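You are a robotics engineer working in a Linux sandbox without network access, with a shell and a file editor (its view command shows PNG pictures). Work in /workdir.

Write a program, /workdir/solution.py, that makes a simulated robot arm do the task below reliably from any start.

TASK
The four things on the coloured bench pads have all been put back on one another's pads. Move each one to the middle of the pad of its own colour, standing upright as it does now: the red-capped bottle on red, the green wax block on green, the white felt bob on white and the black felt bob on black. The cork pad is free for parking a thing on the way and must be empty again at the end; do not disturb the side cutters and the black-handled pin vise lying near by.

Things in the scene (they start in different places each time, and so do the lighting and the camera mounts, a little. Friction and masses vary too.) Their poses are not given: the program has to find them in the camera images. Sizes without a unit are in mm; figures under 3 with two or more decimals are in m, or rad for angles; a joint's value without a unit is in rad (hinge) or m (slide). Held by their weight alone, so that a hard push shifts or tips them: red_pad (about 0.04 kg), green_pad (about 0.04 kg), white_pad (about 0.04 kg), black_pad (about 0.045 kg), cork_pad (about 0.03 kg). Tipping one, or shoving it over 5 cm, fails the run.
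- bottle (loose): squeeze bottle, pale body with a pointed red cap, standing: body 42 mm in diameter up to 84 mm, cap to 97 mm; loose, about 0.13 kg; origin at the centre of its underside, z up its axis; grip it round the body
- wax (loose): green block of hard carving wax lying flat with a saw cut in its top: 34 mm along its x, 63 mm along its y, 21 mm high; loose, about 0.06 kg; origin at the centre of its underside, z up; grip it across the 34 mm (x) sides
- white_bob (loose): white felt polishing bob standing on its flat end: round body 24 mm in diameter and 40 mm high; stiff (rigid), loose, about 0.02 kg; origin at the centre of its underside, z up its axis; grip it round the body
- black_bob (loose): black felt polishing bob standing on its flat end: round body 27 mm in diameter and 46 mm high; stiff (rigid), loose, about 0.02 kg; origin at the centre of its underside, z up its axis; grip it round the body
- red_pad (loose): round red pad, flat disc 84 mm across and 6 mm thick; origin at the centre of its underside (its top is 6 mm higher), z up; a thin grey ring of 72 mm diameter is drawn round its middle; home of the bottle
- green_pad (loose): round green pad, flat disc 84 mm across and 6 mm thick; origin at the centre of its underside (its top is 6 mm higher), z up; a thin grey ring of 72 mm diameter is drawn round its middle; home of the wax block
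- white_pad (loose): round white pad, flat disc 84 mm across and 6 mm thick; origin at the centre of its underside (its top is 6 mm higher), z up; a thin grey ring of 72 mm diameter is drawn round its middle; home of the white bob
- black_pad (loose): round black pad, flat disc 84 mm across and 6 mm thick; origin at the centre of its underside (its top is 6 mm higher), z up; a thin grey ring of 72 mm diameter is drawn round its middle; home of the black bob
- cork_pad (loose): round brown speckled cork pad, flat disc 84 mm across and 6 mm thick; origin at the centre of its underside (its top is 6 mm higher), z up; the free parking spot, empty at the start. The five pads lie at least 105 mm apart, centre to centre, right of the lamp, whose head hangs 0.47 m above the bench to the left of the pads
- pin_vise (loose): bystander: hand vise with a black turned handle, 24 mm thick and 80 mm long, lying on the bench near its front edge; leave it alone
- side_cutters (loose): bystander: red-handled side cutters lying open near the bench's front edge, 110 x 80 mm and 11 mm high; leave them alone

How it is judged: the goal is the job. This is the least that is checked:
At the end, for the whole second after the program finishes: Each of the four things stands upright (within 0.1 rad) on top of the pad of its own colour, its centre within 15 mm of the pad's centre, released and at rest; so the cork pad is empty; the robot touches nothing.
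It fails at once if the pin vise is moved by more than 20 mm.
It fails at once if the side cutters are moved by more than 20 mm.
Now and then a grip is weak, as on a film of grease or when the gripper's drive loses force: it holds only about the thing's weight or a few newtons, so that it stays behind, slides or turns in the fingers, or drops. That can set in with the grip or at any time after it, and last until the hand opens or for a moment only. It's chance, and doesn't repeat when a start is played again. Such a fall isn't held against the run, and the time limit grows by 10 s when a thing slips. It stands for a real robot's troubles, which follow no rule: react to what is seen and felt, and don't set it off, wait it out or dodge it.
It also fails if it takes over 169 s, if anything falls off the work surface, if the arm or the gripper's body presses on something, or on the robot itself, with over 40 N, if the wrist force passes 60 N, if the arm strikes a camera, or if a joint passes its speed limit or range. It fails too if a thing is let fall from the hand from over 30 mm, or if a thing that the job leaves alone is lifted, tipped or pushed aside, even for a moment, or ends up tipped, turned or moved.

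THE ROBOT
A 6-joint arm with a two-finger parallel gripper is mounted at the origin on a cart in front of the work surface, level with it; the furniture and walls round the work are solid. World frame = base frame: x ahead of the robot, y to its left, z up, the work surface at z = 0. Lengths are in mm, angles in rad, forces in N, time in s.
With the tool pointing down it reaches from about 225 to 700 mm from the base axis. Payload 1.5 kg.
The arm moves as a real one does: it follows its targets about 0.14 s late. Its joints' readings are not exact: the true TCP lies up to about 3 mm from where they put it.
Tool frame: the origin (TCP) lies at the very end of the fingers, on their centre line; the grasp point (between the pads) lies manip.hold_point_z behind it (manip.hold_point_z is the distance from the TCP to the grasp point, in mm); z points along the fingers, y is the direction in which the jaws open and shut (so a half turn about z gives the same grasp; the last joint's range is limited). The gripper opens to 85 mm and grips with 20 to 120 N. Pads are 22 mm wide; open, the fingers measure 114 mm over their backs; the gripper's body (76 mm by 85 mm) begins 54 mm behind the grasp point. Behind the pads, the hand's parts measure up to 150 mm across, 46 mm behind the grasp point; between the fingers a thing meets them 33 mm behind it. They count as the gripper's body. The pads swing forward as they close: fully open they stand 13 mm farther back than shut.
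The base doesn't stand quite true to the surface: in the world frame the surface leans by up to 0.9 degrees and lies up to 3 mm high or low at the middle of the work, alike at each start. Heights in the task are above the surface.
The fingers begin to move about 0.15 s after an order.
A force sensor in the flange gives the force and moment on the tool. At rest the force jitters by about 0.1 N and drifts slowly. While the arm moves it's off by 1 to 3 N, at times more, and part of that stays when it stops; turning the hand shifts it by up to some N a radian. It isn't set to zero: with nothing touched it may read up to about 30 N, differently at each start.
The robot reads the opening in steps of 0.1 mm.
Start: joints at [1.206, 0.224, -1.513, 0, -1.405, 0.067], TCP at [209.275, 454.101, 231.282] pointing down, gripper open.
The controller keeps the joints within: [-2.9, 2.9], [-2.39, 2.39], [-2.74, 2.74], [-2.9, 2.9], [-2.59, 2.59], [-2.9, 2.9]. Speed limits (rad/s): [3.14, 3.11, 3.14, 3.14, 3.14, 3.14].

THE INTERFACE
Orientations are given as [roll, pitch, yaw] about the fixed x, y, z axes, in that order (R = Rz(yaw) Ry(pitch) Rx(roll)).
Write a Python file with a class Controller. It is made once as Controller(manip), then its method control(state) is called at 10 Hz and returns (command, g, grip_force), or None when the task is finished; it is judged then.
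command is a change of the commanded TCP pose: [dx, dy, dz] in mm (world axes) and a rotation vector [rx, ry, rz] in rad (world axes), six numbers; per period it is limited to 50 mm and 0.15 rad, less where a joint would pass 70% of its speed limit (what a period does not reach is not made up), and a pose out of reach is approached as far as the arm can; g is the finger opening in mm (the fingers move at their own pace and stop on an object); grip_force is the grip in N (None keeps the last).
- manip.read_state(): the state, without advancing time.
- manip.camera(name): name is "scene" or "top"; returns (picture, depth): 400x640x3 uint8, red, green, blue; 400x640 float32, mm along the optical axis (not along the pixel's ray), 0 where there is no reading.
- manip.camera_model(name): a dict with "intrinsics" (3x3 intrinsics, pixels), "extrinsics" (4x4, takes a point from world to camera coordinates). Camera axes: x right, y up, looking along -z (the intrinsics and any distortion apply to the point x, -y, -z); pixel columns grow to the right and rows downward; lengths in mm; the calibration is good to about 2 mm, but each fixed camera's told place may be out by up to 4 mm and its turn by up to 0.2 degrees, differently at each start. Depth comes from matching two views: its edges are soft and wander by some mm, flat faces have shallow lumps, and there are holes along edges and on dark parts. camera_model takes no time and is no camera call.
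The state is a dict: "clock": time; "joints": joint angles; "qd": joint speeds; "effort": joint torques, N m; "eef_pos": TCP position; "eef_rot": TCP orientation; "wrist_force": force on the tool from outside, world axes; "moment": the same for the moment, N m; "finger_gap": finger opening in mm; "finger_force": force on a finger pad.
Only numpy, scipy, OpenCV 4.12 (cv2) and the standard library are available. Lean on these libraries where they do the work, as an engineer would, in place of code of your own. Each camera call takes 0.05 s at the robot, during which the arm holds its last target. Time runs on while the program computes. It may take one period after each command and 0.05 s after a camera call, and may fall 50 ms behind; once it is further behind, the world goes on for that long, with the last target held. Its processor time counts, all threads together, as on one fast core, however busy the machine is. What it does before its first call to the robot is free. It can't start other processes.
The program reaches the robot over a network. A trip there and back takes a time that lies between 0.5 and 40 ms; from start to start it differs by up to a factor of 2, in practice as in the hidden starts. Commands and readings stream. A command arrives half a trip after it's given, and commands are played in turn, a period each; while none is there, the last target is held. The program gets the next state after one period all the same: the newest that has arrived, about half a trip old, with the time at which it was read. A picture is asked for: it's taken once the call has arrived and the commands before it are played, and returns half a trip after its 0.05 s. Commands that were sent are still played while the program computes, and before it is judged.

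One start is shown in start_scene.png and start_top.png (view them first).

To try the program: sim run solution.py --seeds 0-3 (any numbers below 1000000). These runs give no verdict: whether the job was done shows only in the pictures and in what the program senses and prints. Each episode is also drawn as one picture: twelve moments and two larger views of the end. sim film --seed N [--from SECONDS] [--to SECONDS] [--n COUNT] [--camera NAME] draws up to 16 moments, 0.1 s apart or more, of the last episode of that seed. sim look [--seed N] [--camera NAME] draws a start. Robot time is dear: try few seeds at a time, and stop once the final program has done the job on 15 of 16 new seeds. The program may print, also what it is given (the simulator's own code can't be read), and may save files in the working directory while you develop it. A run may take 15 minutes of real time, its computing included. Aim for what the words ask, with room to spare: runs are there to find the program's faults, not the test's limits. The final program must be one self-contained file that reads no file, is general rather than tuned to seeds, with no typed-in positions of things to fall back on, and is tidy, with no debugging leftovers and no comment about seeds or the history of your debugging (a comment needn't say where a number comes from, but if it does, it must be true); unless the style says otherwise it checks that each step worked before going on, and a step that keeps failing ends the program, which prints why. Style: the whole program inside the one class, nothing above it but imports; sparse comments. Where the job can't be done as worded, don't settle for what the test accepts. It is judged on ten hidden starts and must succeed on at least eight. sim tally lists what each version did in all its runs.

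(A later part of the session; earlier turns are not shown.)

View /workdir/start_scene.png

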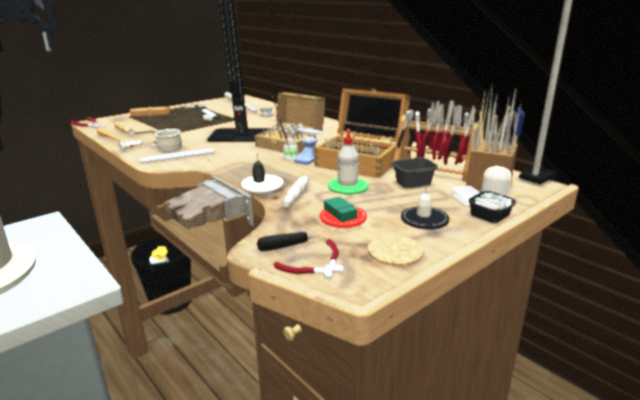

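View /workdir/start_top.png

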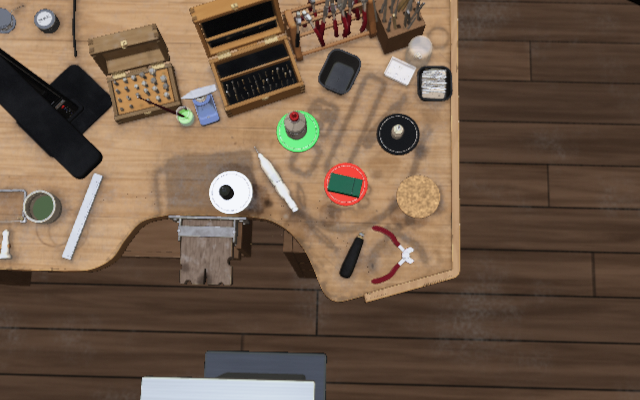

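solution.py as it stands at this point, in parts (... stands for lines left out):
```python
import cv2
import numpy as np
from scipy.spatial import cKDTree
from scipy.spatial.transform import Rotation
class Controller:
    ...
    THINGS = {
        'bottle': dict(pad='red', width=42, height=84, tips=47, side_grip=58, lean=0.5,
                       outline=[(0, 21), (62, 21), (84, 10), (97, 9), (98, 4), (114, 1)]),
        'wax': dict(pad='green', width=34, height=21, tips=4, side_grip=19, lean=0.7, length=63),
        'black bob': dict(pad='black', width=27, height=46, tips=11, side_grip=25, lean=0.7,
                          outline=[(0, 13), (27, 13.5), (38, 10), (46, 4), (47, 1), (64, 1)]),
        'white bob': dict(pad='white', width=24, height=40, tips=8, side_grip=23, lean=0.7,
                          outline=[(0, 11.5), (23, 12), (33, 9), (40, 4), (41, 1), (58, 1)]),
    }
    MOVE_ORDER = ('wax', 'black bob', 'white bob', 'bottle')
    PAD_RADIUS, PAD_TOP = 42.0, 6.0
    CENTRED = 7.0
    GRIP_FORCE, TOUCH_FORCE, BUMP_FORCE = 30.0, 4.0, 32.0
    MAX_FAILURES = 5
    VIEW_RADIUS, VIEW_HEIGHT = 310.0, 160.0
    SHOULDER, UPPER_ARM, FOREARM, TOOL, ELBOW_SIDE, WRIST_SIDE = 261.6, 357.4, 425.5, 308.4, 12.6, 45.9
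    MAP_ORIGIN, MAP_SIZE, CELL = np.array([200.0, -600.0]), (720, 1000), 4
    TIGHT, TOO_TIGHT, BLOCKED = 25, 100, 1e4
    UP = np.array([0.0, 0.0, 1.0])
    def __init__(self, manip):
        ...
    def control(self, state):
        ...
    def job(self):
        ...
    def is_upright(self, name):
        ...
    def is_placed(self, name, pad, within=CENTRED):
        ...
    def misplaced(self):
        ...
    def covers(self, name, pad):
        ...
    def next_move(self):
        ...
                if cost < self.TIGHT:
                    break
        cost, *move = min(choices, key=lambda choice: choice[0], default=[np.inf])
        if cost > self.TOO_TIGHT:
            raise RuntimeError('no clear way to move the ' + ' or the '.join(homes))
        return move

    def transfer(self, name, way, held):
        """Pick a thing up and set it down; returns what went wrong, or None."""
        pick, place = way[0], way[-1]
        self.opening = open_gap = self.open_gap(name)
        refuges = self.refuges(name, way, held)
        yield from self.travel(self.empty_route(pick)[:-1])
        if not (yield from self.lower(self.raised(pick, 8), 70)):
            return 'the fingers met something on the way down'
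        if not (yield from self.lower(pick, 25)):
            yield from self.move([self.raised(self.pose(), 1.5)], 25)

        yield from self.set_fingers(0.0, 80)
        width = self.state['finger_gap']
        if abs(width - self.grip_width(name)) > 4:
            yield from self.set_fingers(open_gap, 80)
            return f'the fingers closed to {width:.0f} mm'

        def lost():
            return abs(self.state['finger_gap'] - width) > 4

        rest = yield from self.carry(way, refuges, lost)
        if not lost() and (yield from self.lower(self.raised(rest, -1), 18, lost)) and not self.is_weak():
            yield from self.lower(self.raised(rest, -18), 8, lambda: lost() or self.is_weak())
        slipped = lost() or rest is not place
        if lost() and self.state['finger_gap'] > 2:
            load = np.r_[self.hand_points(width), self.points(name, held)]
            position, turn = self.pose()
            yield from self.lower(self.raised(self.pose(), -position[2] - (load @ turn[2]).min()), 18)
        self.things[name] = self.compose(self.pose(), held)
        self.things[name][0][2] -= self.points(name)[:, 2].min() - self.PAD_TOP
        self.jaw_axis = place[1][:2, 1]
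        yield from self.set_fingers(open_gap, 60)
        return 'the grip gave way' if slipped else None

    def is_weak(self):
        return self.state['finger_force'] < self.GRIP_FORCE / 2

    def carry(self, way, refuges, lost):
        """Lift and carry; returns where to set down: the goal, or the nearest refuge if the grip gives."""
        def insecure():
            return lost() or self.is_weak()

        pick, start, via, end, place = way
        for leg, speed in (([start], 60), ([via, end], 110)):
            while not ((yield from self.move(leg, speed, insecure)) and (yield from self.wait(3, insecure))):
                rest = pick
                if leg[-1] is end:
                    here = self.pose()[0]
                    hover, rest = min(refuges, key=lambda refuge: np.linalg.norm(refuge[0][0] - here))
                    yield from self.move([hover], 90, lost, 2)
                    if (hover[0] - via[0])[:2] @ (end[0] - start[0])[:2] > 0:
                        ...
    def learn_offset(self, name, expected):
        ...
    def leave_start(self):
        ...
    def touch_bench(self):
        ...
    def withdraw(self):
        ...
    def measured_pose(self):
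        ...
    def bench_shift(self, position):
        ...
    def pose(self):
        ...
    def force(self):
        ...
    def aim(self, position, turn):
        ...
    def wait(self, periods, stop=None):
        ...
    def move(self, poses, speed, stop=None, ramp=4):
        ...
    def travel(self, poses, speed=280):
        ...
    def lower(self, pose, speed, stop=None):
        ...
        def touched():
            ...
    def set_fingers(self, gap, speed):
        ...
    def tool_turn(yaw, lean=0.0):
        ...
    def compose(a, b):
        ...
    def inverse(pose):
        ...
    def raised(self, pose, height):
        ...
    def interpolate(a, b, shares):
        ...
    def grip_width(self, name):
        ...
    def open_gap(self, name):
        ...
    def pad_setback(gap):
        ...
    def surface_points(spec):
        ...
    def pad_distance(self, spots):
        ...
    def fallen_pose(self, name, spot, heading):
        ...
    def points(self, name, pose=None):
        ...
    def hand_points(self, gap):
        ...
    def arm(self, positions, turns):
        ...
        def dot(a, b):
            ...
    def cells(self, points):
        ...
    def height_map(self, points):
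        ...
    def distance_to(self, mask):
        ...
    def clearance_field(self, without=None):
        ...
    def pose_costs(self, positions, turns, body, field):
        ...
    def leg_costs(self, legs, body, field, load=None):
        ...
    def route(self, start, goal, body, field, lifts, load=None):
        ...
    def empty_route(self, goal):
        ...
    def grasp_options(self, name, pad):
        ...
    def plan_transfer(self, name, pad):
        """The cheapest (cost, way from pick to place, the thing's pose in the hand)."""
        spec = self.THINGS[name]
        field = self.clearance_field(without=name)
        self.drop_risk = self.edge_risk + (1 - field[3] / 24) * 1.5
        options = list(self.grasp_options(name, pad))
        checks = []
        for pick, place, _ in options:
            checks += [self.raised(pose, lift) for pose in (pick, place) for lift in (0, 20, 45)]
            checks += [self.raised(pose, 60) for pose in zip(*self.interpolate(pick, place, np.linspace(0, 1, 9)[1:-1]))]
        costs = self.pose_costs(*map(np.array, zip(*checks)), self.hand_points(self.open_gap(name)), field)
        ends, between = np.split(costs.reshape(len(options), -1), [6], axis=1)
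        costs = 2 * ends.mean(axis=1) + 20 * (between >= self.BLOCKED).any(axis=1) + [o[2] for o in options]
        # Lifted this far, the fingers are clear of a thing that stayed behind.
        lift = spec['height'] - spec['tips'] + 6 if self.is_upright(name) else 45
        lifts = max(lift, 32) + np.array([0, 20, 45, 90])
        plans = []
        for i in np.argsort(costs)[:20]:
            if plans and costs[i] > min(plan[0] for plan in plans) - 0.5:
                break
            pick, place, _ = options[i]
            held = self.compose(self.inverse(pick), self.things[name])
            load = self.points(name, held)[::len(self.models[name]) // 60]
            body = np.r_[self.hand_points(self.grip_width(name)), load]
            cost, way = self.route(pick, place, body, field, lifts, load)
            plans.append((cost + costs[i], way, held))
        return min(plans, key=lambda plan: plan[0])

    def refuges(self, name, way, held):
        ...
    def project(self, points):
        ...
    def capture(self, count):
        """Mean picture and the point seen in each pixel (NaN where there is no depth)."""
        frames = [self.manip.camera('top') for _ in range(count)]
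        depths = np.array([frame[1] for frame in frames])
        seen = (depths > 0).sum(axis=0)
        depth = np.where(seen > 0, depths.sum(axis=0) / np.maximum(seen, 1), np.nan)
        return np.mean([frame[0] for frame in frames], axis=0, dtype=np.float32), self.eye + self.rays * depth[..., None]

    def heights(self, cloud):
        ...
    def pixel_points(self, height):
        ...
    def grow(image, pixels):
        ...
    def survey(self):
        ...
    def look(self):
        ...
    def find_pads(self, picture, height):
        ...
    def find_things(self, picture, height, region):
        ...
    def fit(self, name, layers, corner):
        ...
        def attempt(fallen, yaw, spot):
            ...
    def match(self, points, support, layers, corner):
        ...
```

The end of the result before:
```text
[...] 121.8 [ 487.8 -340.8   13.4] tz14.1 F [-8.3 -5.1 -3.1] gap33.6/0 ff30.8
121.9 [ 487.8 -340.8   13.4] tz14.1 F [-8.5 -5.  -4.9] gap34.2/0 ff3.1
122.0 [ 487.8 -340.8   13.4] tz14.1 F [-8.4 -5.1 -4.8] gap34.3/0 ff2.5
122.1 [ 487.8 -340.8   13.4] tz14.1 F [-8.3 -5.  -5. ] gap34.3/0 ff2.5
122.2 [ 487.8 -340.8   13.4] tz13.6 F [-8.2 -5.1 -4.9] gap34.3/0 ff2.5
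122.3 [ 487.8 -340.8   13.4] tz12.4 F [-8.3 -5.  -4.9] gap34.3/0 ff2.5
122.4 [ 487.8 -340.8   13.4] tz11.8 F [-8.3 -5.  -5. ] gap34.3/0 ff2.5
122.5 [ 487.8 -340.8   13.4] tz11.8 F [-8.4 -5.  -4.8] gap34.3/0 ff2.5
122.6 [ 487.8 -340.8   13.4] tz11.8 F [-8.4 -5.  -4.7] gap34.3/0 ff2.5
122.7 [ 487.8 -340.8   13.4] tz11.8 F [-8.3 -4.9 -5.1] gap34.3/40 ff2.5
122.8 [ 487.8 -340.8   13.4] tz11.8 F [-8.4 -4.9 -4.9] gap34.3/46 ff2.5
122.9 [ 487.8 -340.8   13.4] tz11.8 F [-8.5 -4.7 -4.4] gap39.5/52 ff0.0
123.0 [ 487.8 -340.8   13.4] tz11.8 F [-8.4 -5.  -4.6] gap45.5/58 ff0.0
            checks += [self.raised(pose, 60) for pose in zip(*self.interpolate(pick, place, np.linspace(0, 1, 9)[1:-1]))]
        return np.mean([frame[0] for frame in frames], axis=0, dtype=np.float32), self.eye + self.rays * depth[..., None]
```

```bash
cd /workdir; python3 - <<'E'
s=open('solution.py').read()
def rep(a,b,n=1):
    global s
    assert s.count(a)==n,(a,s.count(a))
    s=s.replace(a,b)
a=s.index("    def transfer(");b=s.index("    def is_weak")
s=s[:a]+'''    def transfer(self, name, way, held):
        """Pick a thing up and set it down; returns what went wrong, or None."""
        pick, place = way[0], way[-1]
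        self.jaw_axis = place[1][:2, 1]
        self.opening = open_gap = self.open_gap(name)
        refuges = self.refuges(name, way, held)
        yield from self.travel(self.empty_route(pick)[:-1])
        if not (yield from self.lower(self.raised(pick, 8), 70)):
            return 'the fingers met something on the way down'

        def lost():
            return abs(self.state['finger_gap'] - width) > 4

        for _ in range(3):
            if not (yield from self.lower(pick, 25)):
                yield from self.move([self.raised(self.pose(), 1.5)], 25)
            yield from self.set_fingers(0.0, 80)
            width = self.state['finger_gap']
            if abs(width - self.grip_width(name)) > 4:
                yield from self.set_fingers(open_gap, 80)
                return f'the fingers closed to {width:.0f} mm'
            rest = yield from self.carry(way, refuges, lost)
            kept = yield from self.set_down(name, rest, held, lost)
            yield from self.set_fingers(open_gap, 60)
            if rest is not pick or not kept:
                break
            print(f'{name}: weak grip, put back where it was')
        self.things[name] = self.compose(self.pose(), held)
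        self.things[name][0][2] -= self.points(name)[:, 2].min() - self.PAD_TOP
        if not kept:
            return 'it slipped from the fingers'
        return None if rest is place else 'weak grip, set down on the way'

    def set_down(self, name, rest, held, lost):
        """Lower the load until it is felt to stand; False if it has slipped from the grip."""
        if not lost() and (yield from self.lower(self.raised(rest, -1), 18, lost)) and not self.is_weak():
            yield from self.lower(self.raised(rest, -18), 8, lambda: lost() or self.is_weak())
        if not lost():
            return True
        if self.state['finger_gap'] > 2:
            position, turn = self.pose()
            load = np.r_[self.hand_points(self.state['finger_gap']), self.points(name, held)]
            yield from self.lower(self.raised(self.pose(), -position[2] - (load @ turn[2]).min()), 18)
        return False

'''+s[b:]
rep("""            checks += [self.raised(pose, 60) for pose in zip(*self.interpolate(pick, place, np.linspace(0, 1, 9)[1:-1]))]
""","""            checks += [self.raised(pose, 60) for pose in zip(*self.interpolate(pick, place, np.arange(1, 8) / 8))]
""")
rep("""        return np.mean([frame[0] for frame in frames], axis=0, dtype=np.float32), self.eye + self.rays * depth[..., None]
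""","""        picture = np.mean([frame[0] for frame in frames], axis=0, dtype=np.float32)
        return picture, self.eye + self.rays * depth[..., None]
""")
open('solution.py','w').write(s)
import cv2
im=cv2.imread('pics/film_28_6.png');cv2.imwrite('m.png',cv2.resize(im[790:950,160:450],None,fx=4,fy=4,interpolation=2))
E
sed -n 1,330p solution.py
```

View /workdir/m.png

```text
import cv2
import numpy as np
from scipy.spatial import cKDTree
from scipy.spatial.transform import Rotation


class Controller:
    """Look, move one thing, look again, until every thing stands on its own pad.

    Planning is in bench coordinates: the top camera's x and y, and the height above the bench.
    A pose is a pair (position, rotation matrix).
    """

    # tips: height of the fingertips over the underside; outline: (height, radius) of a round thing;
    # side_grip, lean: where along its axis it is gripped when it has fallen over, and the hand's best lean
    THINGS = {
        'bottle': dict(pad='red', width=42, height=84, tips=47, side_grip=58, lean=0.5,
                       outline=[(0, 21), (62, 21), (84, 10), (97, 9), (98, 4), (114, 1)]),
        'wax': dict(pad='green', width=34, height=21, tips=4, side_grip=19, lean=0.7, length=63),
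        'black bob': dict(pad='black', width=27, height=46, tips=11, side_grip=25, lean=0.7,
                          outline=[(0, 13), (27, 13.5), (38, 10), (46, 4), (47, 1), (64, 1)]),
        'white bob': dict(pad='white', width=24, height=40, tips=8, side_grip=23, lean=0.7,
                          outline=[(0, 11.5), (23, 12), (33, 9), (40, 4), (41, 1), (58, 1)]),
    }
    MOVE_ORDER = ('wax', 'black bob', 'white bob', 'bottle')
    PAD_RADIUS, PAD_TOP = 42.0, 6.0
    CENTRED = 7.0
    GRIP_FORCE, TOUCH_FORCE, BUMP_FORCE = 30.0, 4.0, 32.0
    MAX_FAILURES = 5
    VIEW_RADIUS, VIEW_HEIGHT = 310.0, 160.0
    SHOULDER, UPPER_ARM, FOREARM, TOOL, ELBOW_SIDE, WRIST_SIDE = 261.6, 357.4, 425.5, 308.4, 12.6, 45.9
    MAP_ORIGIN, MAP_SIZE, CELL = np.array([200.0, -600.0]), (720, 1000), 4
    TIGHT, TOO_TIGHT, BLOCKED = 25, 100, 1e4
    UP = np.array([0.0, 0.0, 1.0])

    def __init__(self, manip):
        self.manip = manip
        self.models = {name: self.surface_points(spec) for name, spec in self.THINGS.items()}
        self.pads, self.things = {}, {}
        self.offset = np.zeros(3)
        self.offset_weight = np.eye(2) * 0.3
        self.opening = 85.0
        self.state = None
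        self.steps = self.job()

    def control(self, state):
        self.state = state
        try:
            return next(self.steps), self.opening, self.GRIP_FORCE
        except StopIteration:
            print('Done: all four things stand on their own pads.')
        except RuntimeError as reason:
            print('Stopped:', reason)
        return None

    # ---------------------------------------------------------------- the job

    def job(self):
        self.target, self.free_force = self.measured_pose(), self.force()
        self.survey()
        yield from self.leave_start()
        yield from self.touch_bench()
        failures = dict.fromkeys(self.THINGS, 0)
        while self.misplaced():
            name, pad, plan = self.next_move()
            trouble = yield from self.transfer(name, *plan)
            yield from self.withdraw()
            expected = self.things[name][0]
            yield from self.look()
            if not trouble:
                self.learn_offset(name, expected)
                if not self.is_placed(name, pad):
                    trouble = f'it does not stand in the middle of the {pad} pad'
            if trouble:
                print(f'{name}: {trouble}')
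                failures[name] += 1
                if failures[name] >= self.MAX_FAILURES:
                    raise RuntimeError(f'moving the {name} keeps failing: {trouble}')

    def is_upright(self, name):
        return self.things[name][1][2, 2] > 0.9

    def is_placed(self, name, pad, within=CENTRED):
        return self.is_upright(name) and np.linalg.norm(self.things[name][0][:2] - self.pads[pad]) < within

    def misplaced(self):
        names = [name for name in self.MOVE_ORDER if not self.is_placed(name, self.THINGS[name]['pad'])]
        return sorted(names, key=lambda name: any(self.is_placed(name, pad, 25) for pad in self.pads))

    def covers(self, name, pad):
        return np.linalg.norm(self.points(name)[:, :2] - self.pads[pad], axis=1).min() < self.PAD_RADIUS

    def next_move(self):
        """Take a thing home if its pad is free, else park one that is in the way: (thing, pad, plan)."""
        homes = {name: self.THINGS[name]['pad'] for name in self.misplaced()}
        moves = list(homes.items())
        moves += [(name, 'cork') for name in homes
                  if any(self.covers(name, pad) for other, pad in homes.items() if other != name)]
        choices = []
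        for name, pad in moves:
            if not any(self.covers(other, pad) for other in self.things if other != name):
                cost, *plan = self.plan_transfer(name, pad)
                choices.append((cost, name, pad, plan))
                if cost < self.TIGHT:
                    break
        cost, *move = min(choices, key=lambda choice: choice[0], default=[np.inf])
        if cost > self.TOO_TIGHT:
            raise RuntimeError('no clear way to move the ' + ' or the '.join(homes))
        return move

    def transfer(self, name, way, held):
        """Pick a thing up and set it down; returns what went wrong, or None."""
        pick, place = way[0], way[-1]
        self.jaw_axis = place[1][:2, 1]
        self.opening = open_gap = self.open_gap(name)
        refuges = self.refuges(name, way, held)
        yield from self.travel(self.empty_route(pick)[:-1])
        if not (yield from self.lower(self.raised(pick, 8), 70)):
            return 'the fingers met something on the way down'

        def lost():
            return abs(self.state['finger_gap'] - width) > 4

        for _ in range(3):
            if not (yield from self.lower(pick, 25)):
                yield from self.move([self.raised(self.pose(), 1.5)], 25)
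            yield from self.set_fingers(0.0, 80)
            width = self.state['finger_gap']
            if abs(width - self.grip_width(name)) > 4:
                yield from self.set_fingers(open_gap, 80)
                return f'the fingers closed to {width:.0f} mm'
            rest = yield from self.carry(way, refuges, lost)
            kept = yield from self.set_down(name, rest, held, lost)
            yield from self.set_fingers(open_gap, 60)
            if rest is not pick or not kept:
                break
            print(f'{name}: weak grip, put back where it was')
        self.things[name] = self.compose(self.pose(), held)
        self.things[name][0][2] -= self.points(name)[:, 2].min() - self.PAD_TOP
        if not kept:
            return 'it slipped from the fingers'
        return None if rest is place else 'weak grip, set down on the way'

    def set_down(self, name, rest, held, lost):
        """Lower the load until it is felt to stand; False if it has slipped from the grip."""
        if not lost() and (yield from self.lower(self.raised(rest, -1), 18, lost)) and not self.is_weak():
            yield from self.lower(self.raised(rest, -18), 8, lambda: lost() or self.is_weak())
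        if not lost():
            return True
        if self.state['finger_gap'] > 2:
            position, turn = self.pose()
            load = np.r_[self.hand_points(self.state['finger_gap']), self.points(name, held)]
            yield from self.lower(self.raised(self.pose(), -position[2] - (load @ turn[2]).min()), 18)
        return False

    def is_weak(self):
        return self.state['finger_force'] < self.GRIP_FORCE / 2

    def carry(self, way, refuges, lost):
        """Lift and carry; returns where to set down: the goal, or the nearest refuge if the grip gives."""
        def insecure():
            return lost() or self.is_weak()

        pick, start, via, end, place = way
        for leg, speed in (([start], 60), ([via, end], 110)):
            while not ((yield from self.move(leg, speed, insecure)) and (yield from self.wait(3, insecure))):
                rest = pick
                if leg[-1] is end:
                    here = self.pose()[0]
                    hover, rest = min(refuges, key=lambda refuge: np.linalg.norm(refuge[0][0] - here))
                    yield from self.move([hover], 90, lost, 2)
                    if (hover[0] - via[0])[:2] @ (end[0] - start[0])[:2] > 0:
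                        leg = [end]
                yield from self.wait(3)
                if insecure():
                    return rest
        return place

    def learn_offset(self, name, expected):
        """The jaws centre a thing, so where it is seen afterwards tells the camera's error along them."""
        error = (expected - self.things[name][0])[:2] @ self.jaw_axis
        if self.is_upright(name) and abs(error) < 12:
            self.offset_weight += np.outer(self.jaw_axis, self.jaw_axis)
            self.offset[:2] += np.linalg.solve(self.offset_weight, self.jaw_axis * error)

    def leave_start(self):
        """Draw the arm in and swing it round in front of the lamp."""
        start = self.pose()[0]
        middle = np.mean(list(self.pads.values()), axis=0)
        angles = np.linspace(np.arctan2(start[1], start[0]) - 0.2, np.arctan2(middle[1], middle[0]), 7)
        arc = [(np.r_[self.VIEW_RADIUS * np.cos(a), self.VIEW_RADIUS * np.sin(a), self.VIEW_HEIGHT],
                self.tool_turn(a)) for a in angles]
        self.view = arc[-1]
        self.opening = 0.0
        yield from self.travel(arc)

    def touch_bench(self):
        """Feel for the empty cork pad to tie the camera's heights to the arm's."""
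        spot = (np.r_[self.pads['cork'], self.PAD_TOP], self.view[1])
        yield from self.travel(self.empty_route(self.raised(spot, 18)))
        if (yield from self.lower(self.raised(spot, -14), 10)):
            raise RuntimeError('the cork pad was not felt where it was seen')
        self.offset[2] = self.pose()[0][2] - self.PAD_TOP
        yield from self.move([self.raised(spot, 20)], 100)

    def withdraw(self):
        route = self.empty_route(self.view)
        yield from self.travel(route[:2], 120)
        yield from self.travel(route[2:])

    # ---------------------------------------------------------------- motion

    def measured_pose(self):
        return np.array(self.state['eef_pos']), Rotation.from_euler('xyz', self.state['eef_rot']).as_matrix()

    def bench_shift(self, position):
        return self.offset + self.UP * (self.plane @ np.r_[position[:2], 1])

    def pose(self):
        return self.target[0] - self.bench_shift(self.target[0]), self.target[1]

    def force(self):
        return np.array(self.state['wrist_force'])

    def aim(self, position, turn):
        command = np.r_[position - self.target[0], Rotation.from_matrix(turn @ self.target[1].T).as_rotvec()]
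        self.target = position, turn
        return command

    def wait(self, periods, stop=None):
        for _ in range(periods):
            yield np.zeros(6)
            if stop and stop():
                return False
        return True

    def move(self, poses, speed, stop=None, ramp=4):
        """Pass smoothly through the poses; False if `stop` fired on the way."""
        poses = [self.pose()] + list(poses)
        legs = [self.interpolate(a, b, np.linspace(0, 1, 21)[bool(i):])
                for i, (a, b) in enumerate(zip(poses, poses[1:]))]
        positions, turns = (np.concatenate(part) for part in zip(*legs))
        joint_steps = np.abs(np.diff(self.arm(positions, turns)[0], axis=0)).max(axis=1)
        turn_steps = Rotation.from_matrix(turns[1:] @ turns[:-1].swapaxes(1, 2)).magnitude()
        times = np.r_[0, np.cumsum(np.max([np.linalg.norm(np.diff(positions, axis=0), axis=1) / speed,
                                           joint_steps / 1.2, turn_steps / 1.0], axis=0) + 1e-6)]
        ticks = np.linspace(0, times[-1], int(times[-1] * 10) + 2)
        table = np.c_[positions, turns.reshape(-1, 9)]
        table = np.array([np.convolve(np.pad(np.interp(ticks, times, column), ramp - 1, 'edge'),
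                                      np.ones(ramp) / ramp, 'valid') for column in table.T]).T
        force_limit = max(self.BUMP_FORCE, np.linalg.norm(self.force() - self.free_force) + 10)
        for row in table[1:]:
            yield self.aim(row[:3] + self.bench_shift(row), Rotation.from_matrix(row[3:].reshape(3, 3)).as_matrix())
            if stop and stop():
                return False
            if np.linalg.norm(self.force() - self.free_force) > force_limit:
                yield self.aim(*self.measured_pose())
                raise RuntimeError('the hand ran into something')
        return True

    def travel(self, poses, speed=280):
        for _ in range(3):
            yield from self.move(poses, speed)
            yield from self.wait(3)
            self.free_force = self.force()
            position, turn = self.measured_pose()
            twist = Rotation.from_matrix(turn @ self.target[1].T).magnitude()
            if np.linalg.norm(position - self.target[0]) < 3 and twist < 0.02:
                return
            yield from self.wait(4)
            self.target, poses = self.measured_pose(), poses[-1:]
        raise RuntimeError('the arm does not reach its target')

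    def lower(self, pose, speed, stop=None):
        """Go down to a pose; False if the hand touched something first, and then it stays there."""
        readings = [self.force()[2]] * 3
        threshold = self.TOUCH_FORCE * (1 if speed < 40 else 2)

        def touched():
            readings.append(self.force()[2])
            return readings[-1] - np.median(readings[-12:-2]) > threshold or bool(stop and stop())

        if (yield from self.move([pose], speed, touched, 2)) and (yield from self.wait(2, touched)):
            return True
        yield self.aim(np.r_[self.target[0][:2], self.measured_pose()[0][2]], self.target[1])
        yield from self.wait(2)
        return False

    def set_fingers(self, gap, speed):
        self.opening = self.state['finger_gap']
        gaps = [np.inf] * 4
        for _ in range(30):
            self.opening += np.clip(gap - self.opening, -speed / 10, speed / 10)
            yield np.zeros(6)
            gaps.append(self.state['finger_gap'])
            if len(gaps) > 8 and np.ptp(gaps[-3:]) < 0.3:
                break
        self.opening = gap
        if gap > 0 and self.state['finger_gap'] < gap - 8:
            raise RuntimeError('the fingers do not open')

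    # ---------------------------------------------------------------- geometry

    @staticmethod
    def tool_turn(yaw, lean=0.0):
        """Tool pointing down, then leant about the jaw axis so that it points towards `yaw`."""
        return Rotation.from_euler('xyz', [np.pi, -lean, yaw]).as_matrix()

    @staticmethod
    def compose(a, b):
        return a[0] + a[1] @ b[0], a[1] @ b[1]

    @staticmethod
    def inverse(pose):
        return -pose[1].T @ pose[0], pose[1].T

    def raised(self, pose, height):
        return pose[0] + self.UP * height, pose[1]

    @staticmethod
    def interpolate(a, b, shares):
        twist = Rotation.from_matrix(b[1] @ a[1].T).as_rotvec()
        return (a[0] + np.outer(shares, b[0] - a[0]),
                Rotation.from_rotvec(np.outer(shares, twist)).as_matrix() @ a[1])

    def grip_width(self, name):
        spec = self.THINGS[name]
        return spec['width'] if self.is_upright(name) else spec.get('length', spec['width'])

    def open_gap(self, name):
```

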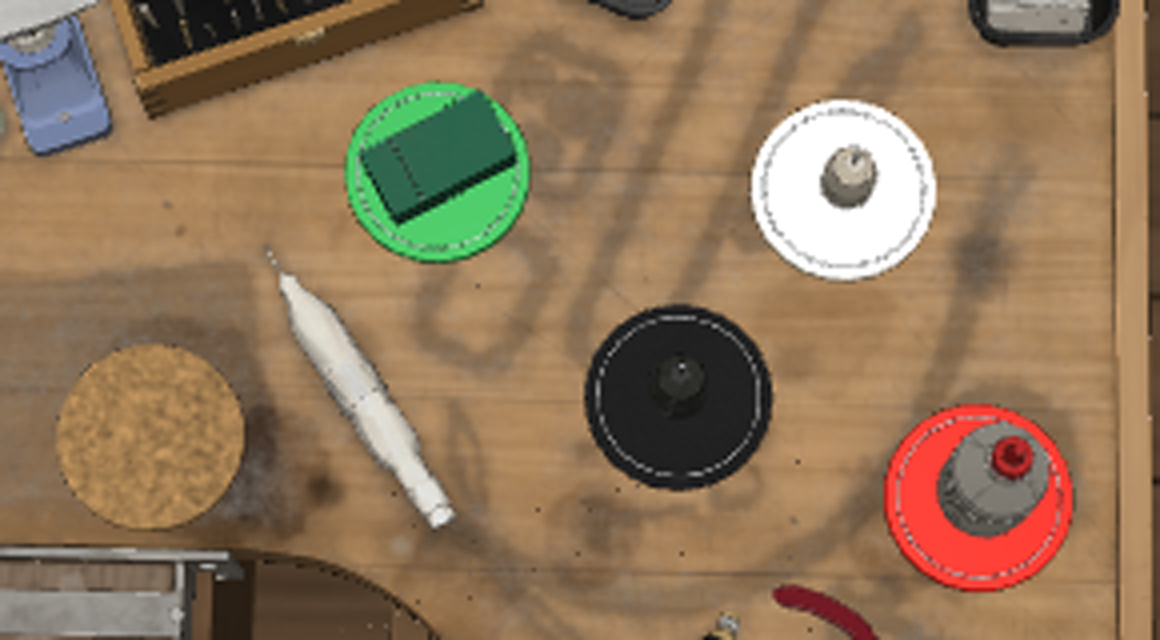

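```bash
cd /workdir; cat > nz.py <<'E'
import pickle,glob,numpy as np
A=[];B=[];S=[]
for f in sorted(glob.glob('logs/*.pkl')):
    L=pickle.load(open(f,'rb'))[0]
    T=np.array([l[1] for l in L]);F=np.array([l[0]['wrist_force'][2] for l in L]);P=np.array([l[0]['eef_pos'] for l in L]);d=np.diff(T,axis=0)
    for i in range(14,len(L)-8):
        v=-d[i,2]*10
        if np.abs(d[i,:2]).max()<.05 and v>5 and (d[i:i+5,2]<0).all() and v<30: A.append(F[i]-np.median(F[i-11:i-1]))
        if np.abs(d[i,:2]).max()<.05 and v>35: B.append(F[i]-np.median(F[i-11:i-1]))
        if np.abs(d[i-3:i]).max()<1e-6 and np.abs(d[i-4]).max()>1e-3 and abs(F[i]-F[i-8])<4: S.append(np.linalg.norm(P[i+1]-T[i]))
for n,x in(('slow',A),('fast',B),('settle',S)): print(n,len(x),np.percentile(x,[50,99,99.9,100]).round(2))
E
python3 nz.py
```

```text
slow 1826 [0.08 0.98 1.27 1.66]
fast 347 [0.24 1.29 1.61 1.65]
settle 571 [0.69 2.88 3.74 3.91]
```

```bash
cd /workdir; sed -i 's/self.target\[0\]) < 3 and twist/self.target[0]) < 4 and twist/' solution.py; time sim run solution.py --seeds 1000-1007
```

```text
seed 1000: ran (110.47 s, 6.12 s of it while the program computed)
  peaks (forces smoothed over 0.04 s; joint_speed as a share of its limit): {'wrist_N': 16.51, 'joint_speed': 0.35}
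  printed:
    wax: weak grip, put back where it was
    Done: all four things stand on their own pads.
seed 1001: ran (85.34 s, 4.13 s of it while the program computed)
  peaks (forces smoothed over 0.04 s; joint_speed as a share of its limit): {'wrist_N': 10.36, 'joint_speed': 0.35}
  printed:
    Done: all four things stand on their own pads.
seed 1002: ran (86.27 s, 4.08 s of it while the program computed)
  peaks (forces smoothed over 0.04 s; joint_speed as a share of its limit): {'wrist_N': 12.29, 'joint_speed': 0.36}
  printed:
    Done: all four things stand on their own pads.
seed 1003: ran (84.78 s, 4.08 s of it while the program computed)
  peaks (forces smoothed over 0.04 s; joint_speed as a share of its limit): {'wrist_N': 11.66, 'joint_speed': 0.34}
  printed:
    Done: all four things stand on their own pads.
seed 1004: ran (105.09 s, 6.13 s of it while the program computed)
  peaks (forces smoothed over 0.04 s; joint_speed as a share of its limit): {'wrist_N': 16.81, 'joint_speed': 0.35}
  printed:
    Done: all four things stand on their own pads.
seed 1005: ran (87.55 s, 4.23 s of it while the program computed)
  peaks (forces smoothed over 0.04 s; joint_speed as a share of its limit): {'wrist_N': 18.93, 'joint_speed': 0.35}
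  printed:
    Done: all four things stand on their own pads.
seed 1006: ran (100.54 s, 4.88 s of it while the program computed)
  peaks (forces smoothed over 0.04 s; joint_speed as a share of its limit): {'wrist_N': 15.63, 'joint_speed': 0.33}
  printed:
    Done: all four things stand on their own pads.
seed 1007: ran (92.27 s, 4.06 s of it while the program computed)
  peaks (forces smoothed over 0.04 s; joint_speed as a share of its limit): {'wrist_N': 15.63, 'joint_speed': 0.35}
  printed:
    white bob: weak grip, put back where it was
    white bob: weak grip, put back where it was
    Done: all four things stand on their own pads.
seed 1000 drawn, picture: /workdir/pics/film_36_1000.png
seed 1001 drawn, picture: /workdir/pics/film_36_1001.png
seed 1002 drawn, picture: /workdir/pics/film_36_1002.png
seed 1003 drawn, picture: /workdir/pics/film_36_1003.png
seed 1004 drawn, picture: /workdir/pics/film_36_1004.png
seed 1005 drawn, picture: /workdir/pics/film_36_1005.png
seed 1006 drawn, picture: /workdir/pics/film_36_1006.png
seed 1007 drawn, picture: /workdir/pics/film_36_1007.png
8 run

real	9m33.346s
user	0m0.060s
sys	0m0.008s
```

```bash
cd /workdir; time sim run solution.py --seeds 1008-1015; cat > ends.py <<'E'
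import cv2,glob,numpy as np
fs=sorted(glob.glob('pics/film_*_10??.png'),key=lambda f:f[-8:])
for j in (0,1):
    t=[]
    for f in fs[j*8:j*8+8]:
        im=cv2.imread(f);a=np.hstack([im[780:1040,150:490],im[820:1080,800:1160]]);a=cv2.resize(a,None,fx=1.4,fy=1.4,interpolation=2);cv2.putText(a,f[-8:-4],(5,25),0,.9,(0,255,255),2);t.append(a)
    cv2.imwrite('e%d.png'%j,np.vstack([np.hstack(t[i:i+2]) for i in range(0,8,2)]))
E
python3 ends.py; sim tally
```

View /workdir/e0.png

View /workdir/e1.png

```text
seed 1008: ran (88.63 s, 3.82 s of it while the program computed)
  peaks (forces smoothed over 0.04 s; joint_speed as a share of its limit): {'wrist_N': 19.62, 'joint_speed': 0.34}
  printed:
    wax: weak grip, put back where it was
    Done: all four things stand on their own pads.
seed 1009: ran (92.61 s, 4.18 s of it while the program computed)
  peaks (forces smoothed over 0.04 s; joint_speed as a share of its limit): {'wrist_N': 15.63, 'joint_speed': 0.36}
  printed:
    wax: weak grip, put back where it was
    Done: all four things stand on their own pads.
seed 1010: ran (84.23 s, 4.12 s of it while the program computed)
  peaks (forces smoothed over 0.04 s; joint_speed as a share of its limit): {'wrist_N': 15.66, 'joint_speed': 0.36}
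  printed:
    Done: all four things stand on their own pads.
seed 1011: ran (104.48 s, 5.12 s of it while the program computed)
  peaks (forces smoothed over 0.04 s; joint_speed as a share of its limit): {'wrist_N': 15.17, 'joint_speed': 0.35}
  printed:
    black bob: weak grip, put back where it was
    Done: all four things stand on their own pads.
seed 1012: ran (100.76 s, 4.08 s of it while the program computed)
  peaks (forces smoothed over 0.04 s; joint_speed as a share of its limit): {'wrist_N': 20.06, 'joint_speed': 0.35}
  printed:
    Done: all four things stand on their own pads.
seed 1013: ran (91.02 s, 3.8 s of it while the program computed)
  peaks (forces smoothed over 0.04 s; joint_speed as a share of its limit): {'wrist_N': 8.32, 'joint_speed': 0.35}
  printed:
    wax: weak grip, put back where it was
    Done: all four things stand on their own pads.
seed 1014: ran (85.98 s, 3.76 s of it while the program computed)
  peaks (forces smoothed over 0.04 s; joint_speed as a share of its limit): {'wrist_N': 12.72, 'joint_speed': 0.36}
  printed:
    Done: all four things stand on their own pads.
seed 1015: ran (83.7 s, 4.28 s of it while the program computed)
  peaks (forces smoothed over 0.04 s; joint_speed as a share of its limit): {'wrist_N': 15.38, 'joint_speed': 0.35}
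  printed:
    Done: all four things stand on their own pads.
seed 1008 drawn, picture: /workdir/pics/film_44_1008.png
seed 1009 drawn, picture: /workdir/pics/film_44_1009.png
seed 1010 drawn, picture: /workdir/pics/film_44_1010.png
seed 1011 drawn, picture: /workdir/pics/film_44_1011.png
seed 1012 drawn, picture: /workdir/pics/film_44_1012.png
seed 1013 drawn, picture: /workdir/pics/film_44_1013.png
seed 1014 drawn, picture: /workdir/pics/film_44_1014.png
seed 1015 drawn, picture: /workdir/pics/film_44_1015.png
8 run
version 1, probe.py: 12 runs, on seeds 0-11; peak wrist force 0 N, highest fall 0 mm, largest shift of a thing to be left alone 0 mm
version 2, probe2.py: 1 runs, on seeds 1; peak wrist force 1 N, highest fall 0 mm, largest shift of a thing to be left alone 0 mm
version 3, dev.py: 2 runs, on seeds 0-1; peak wrist force 16 N, highest fall 0 mm, largest shift of a thing to be left alone 0 mm
version 4, dev.py: 6 runs, on seeds 2-7; peak wrist force 26 N, highest fall 0 mm, largest shift of a thing to be left alone 0 mm
version 5, dev.py: 2 runs, on seeds 2,8; peak wrist force 26 N, highest fall 3 mm, largest shift of a thing to be left alone 1 mm
version 6, dev.py: 3 runs, on seeds 6,9-10; peak wrist force 33 N, highest fall 4 mm, largest shift of a thing to be left alone 0 mm
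version 7, dev.py: 2 runs, on seeds 6,9; peak wrist force 21 N, highest fall 0 mm, largest shift of a thing to be left alone 0 mm
version 8, solution.py as it stands: 16 runs, on seeds 1000-1015; peak wrist force 20 N, highest fall 0 mm, largest shift of a thing to be left alone 1 mm

real	8m43.002s
user	0m0.047s
sys	0m0.015s
```

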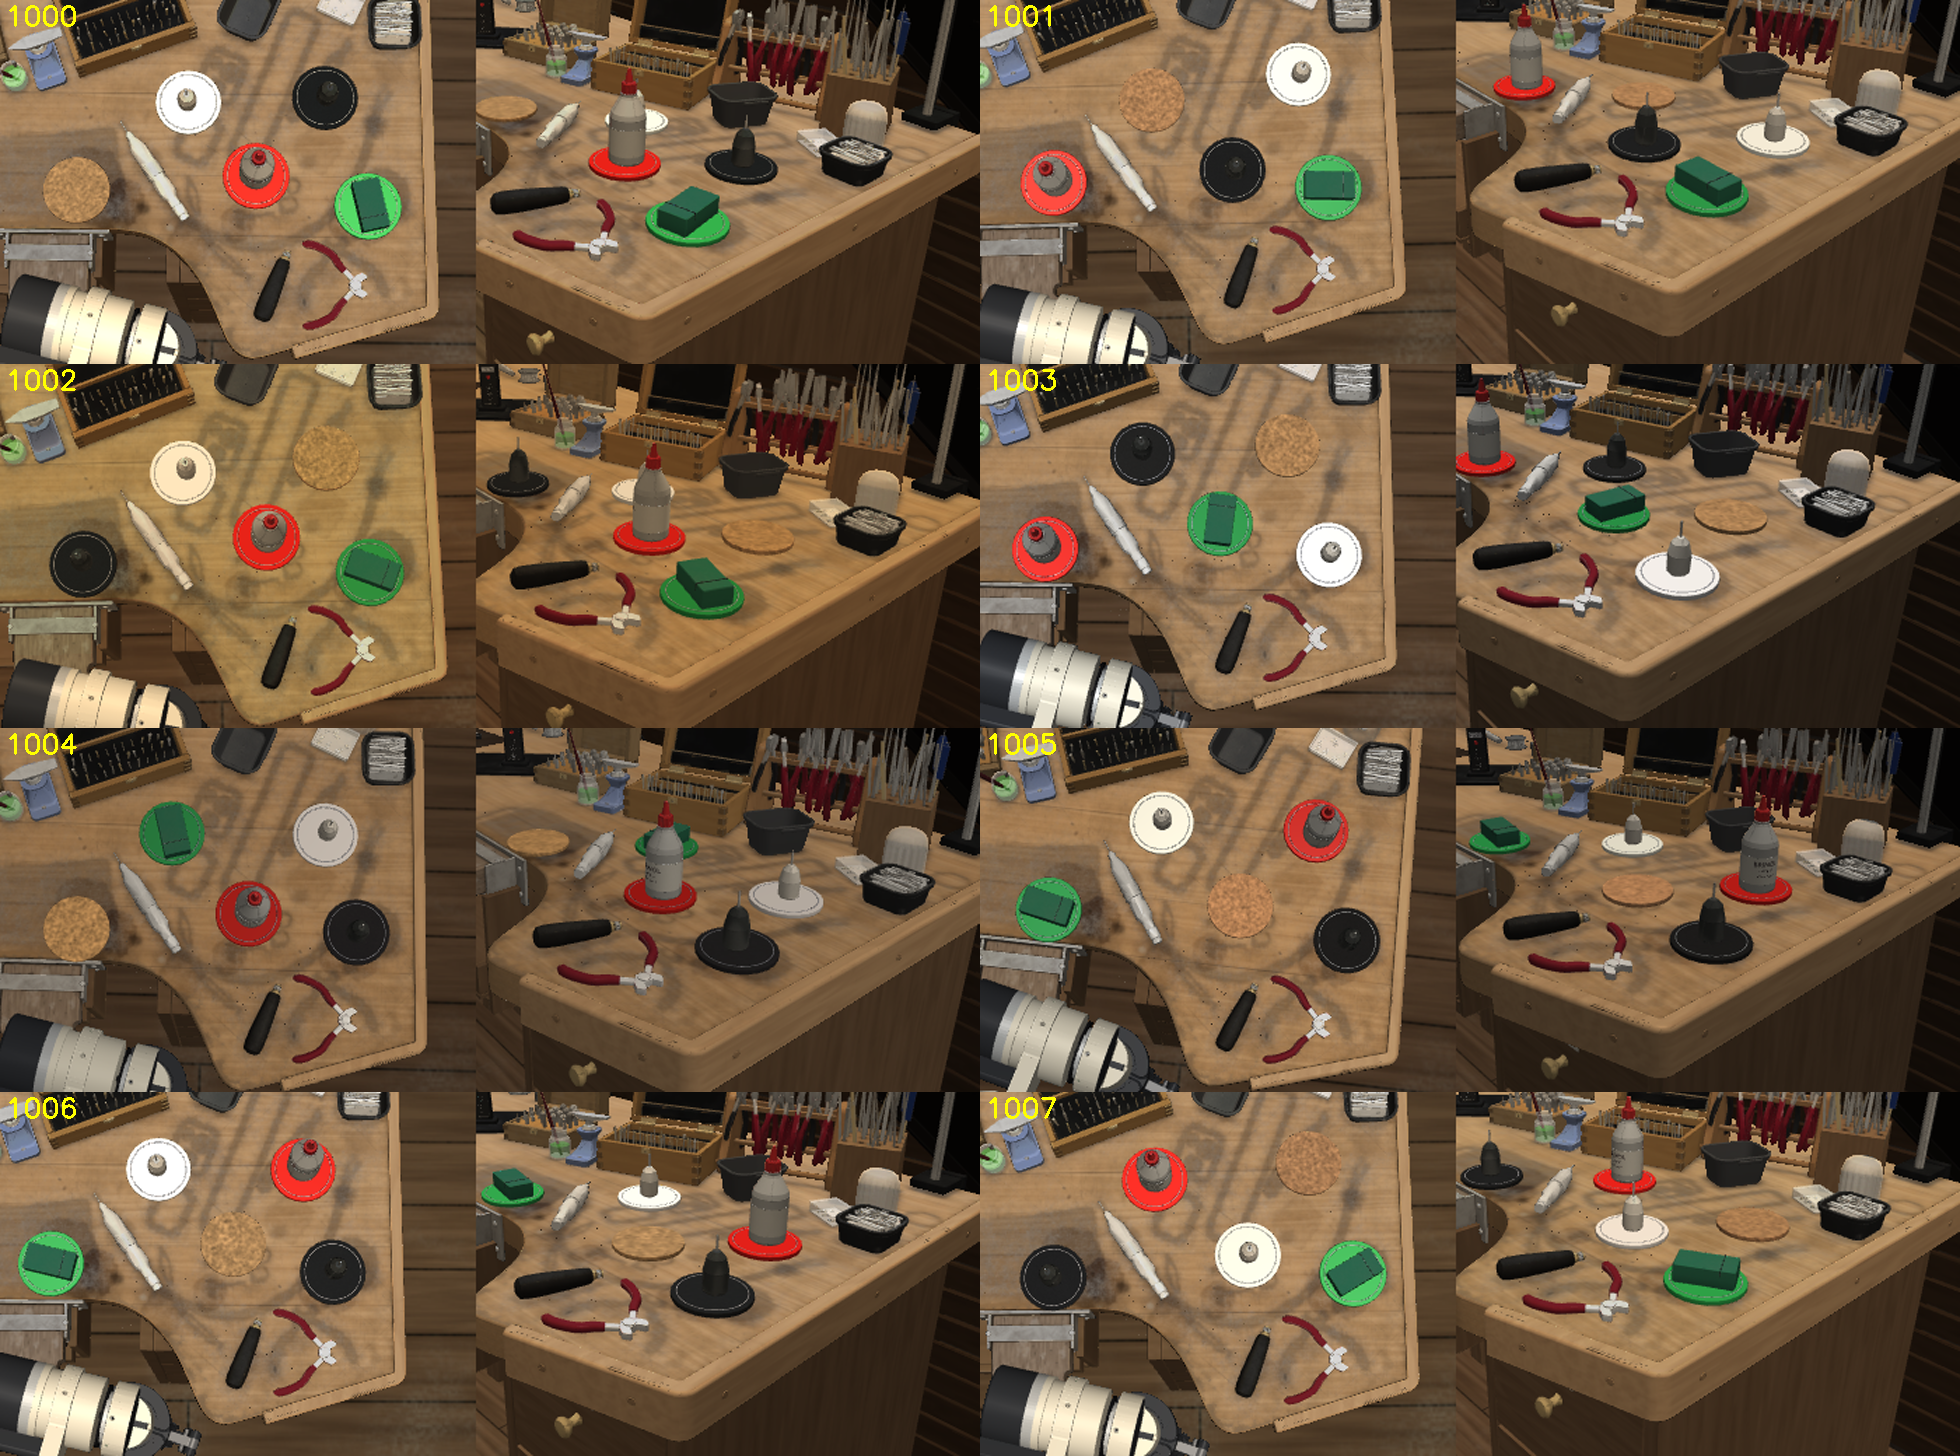

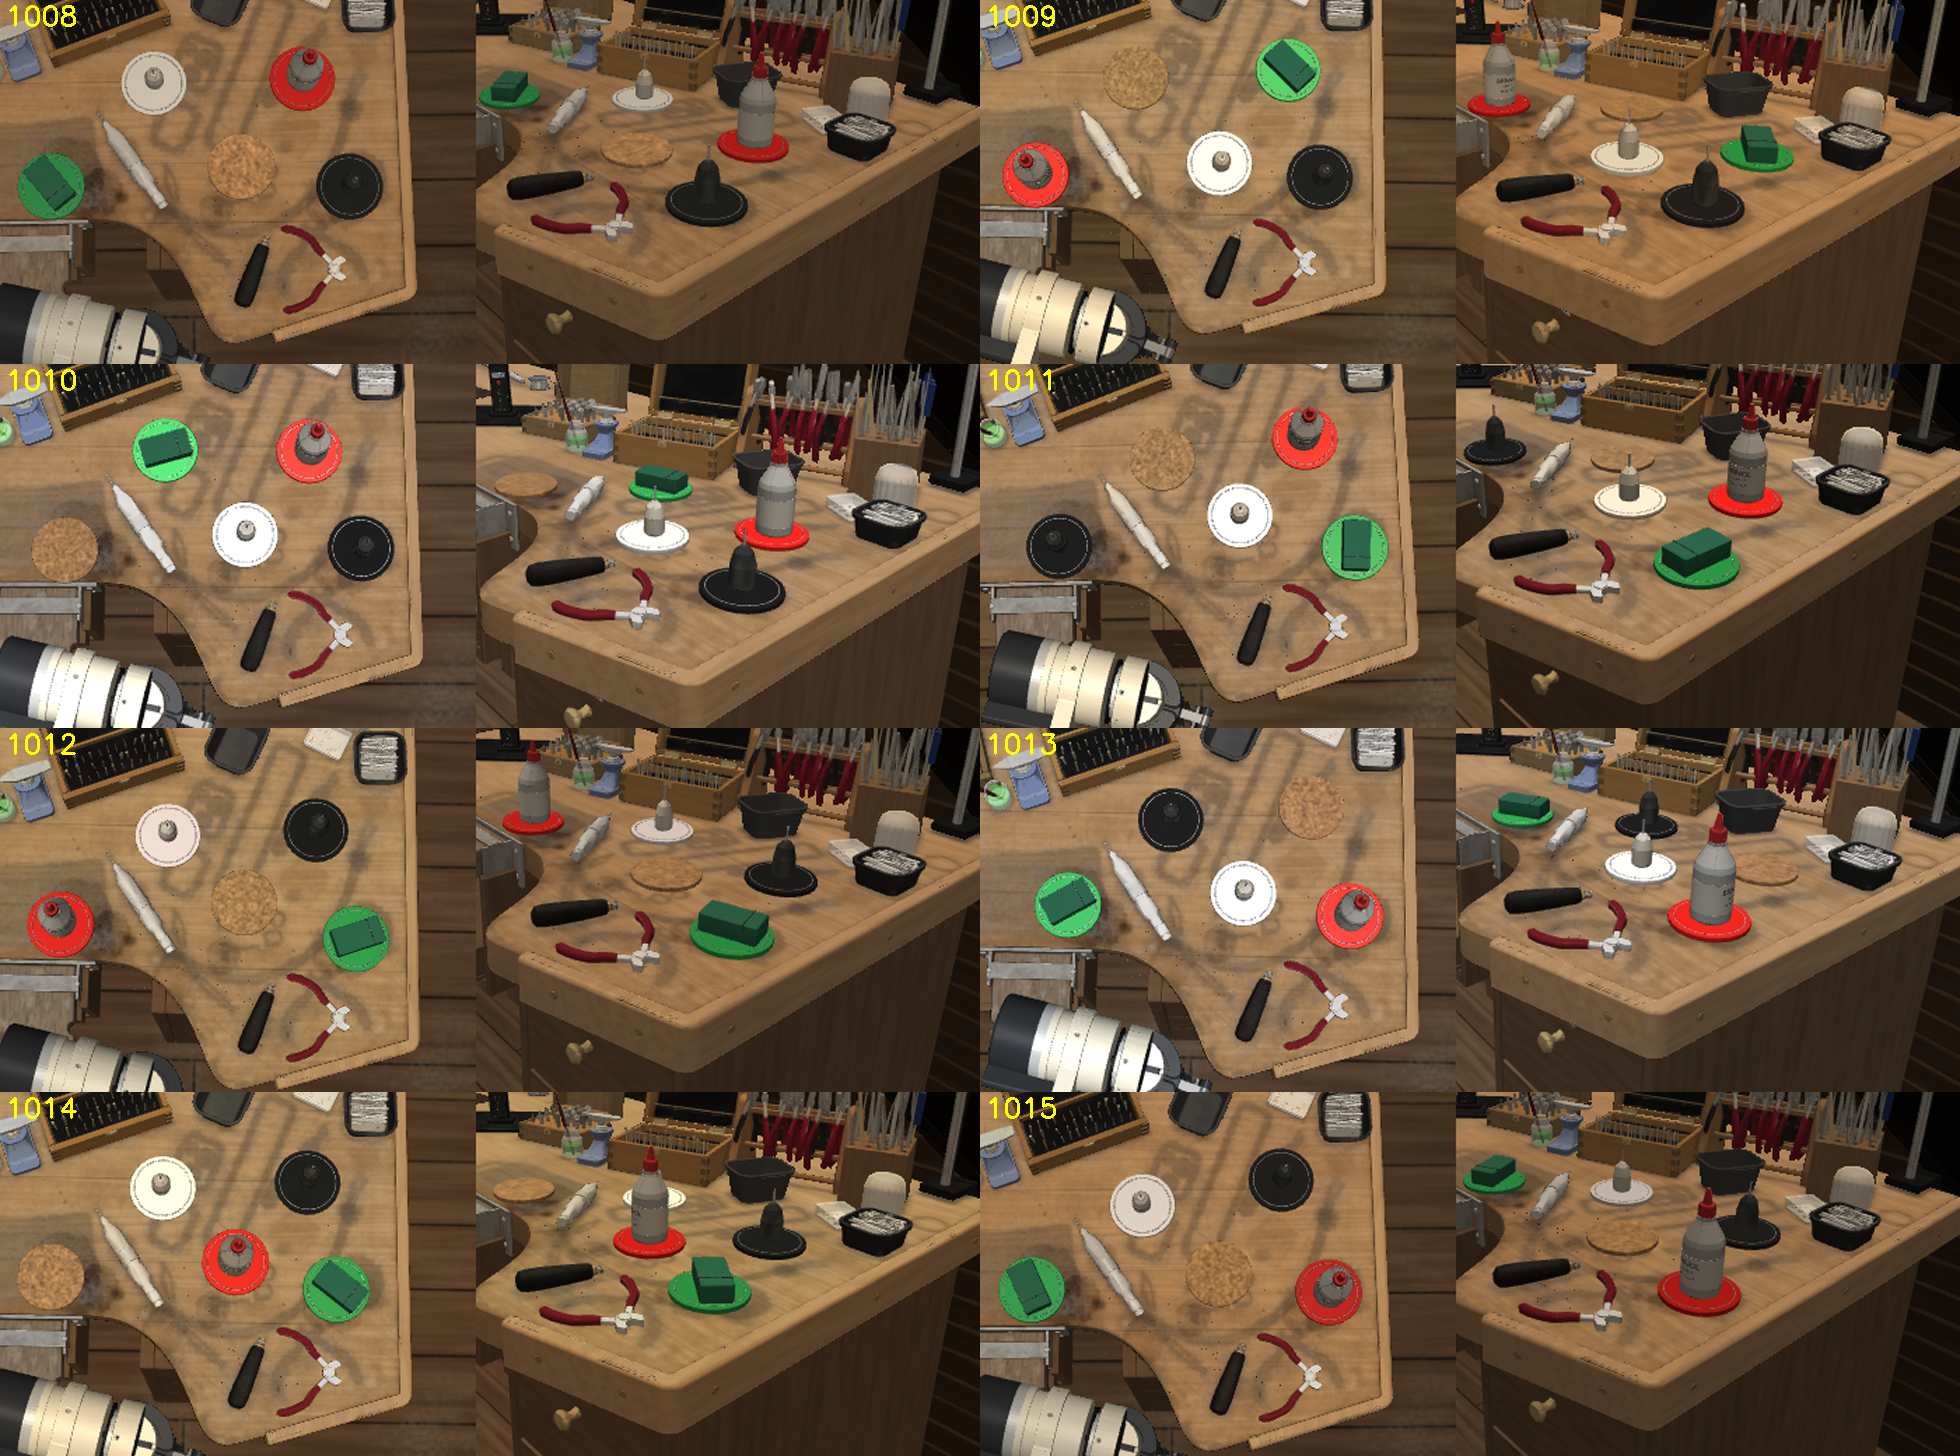

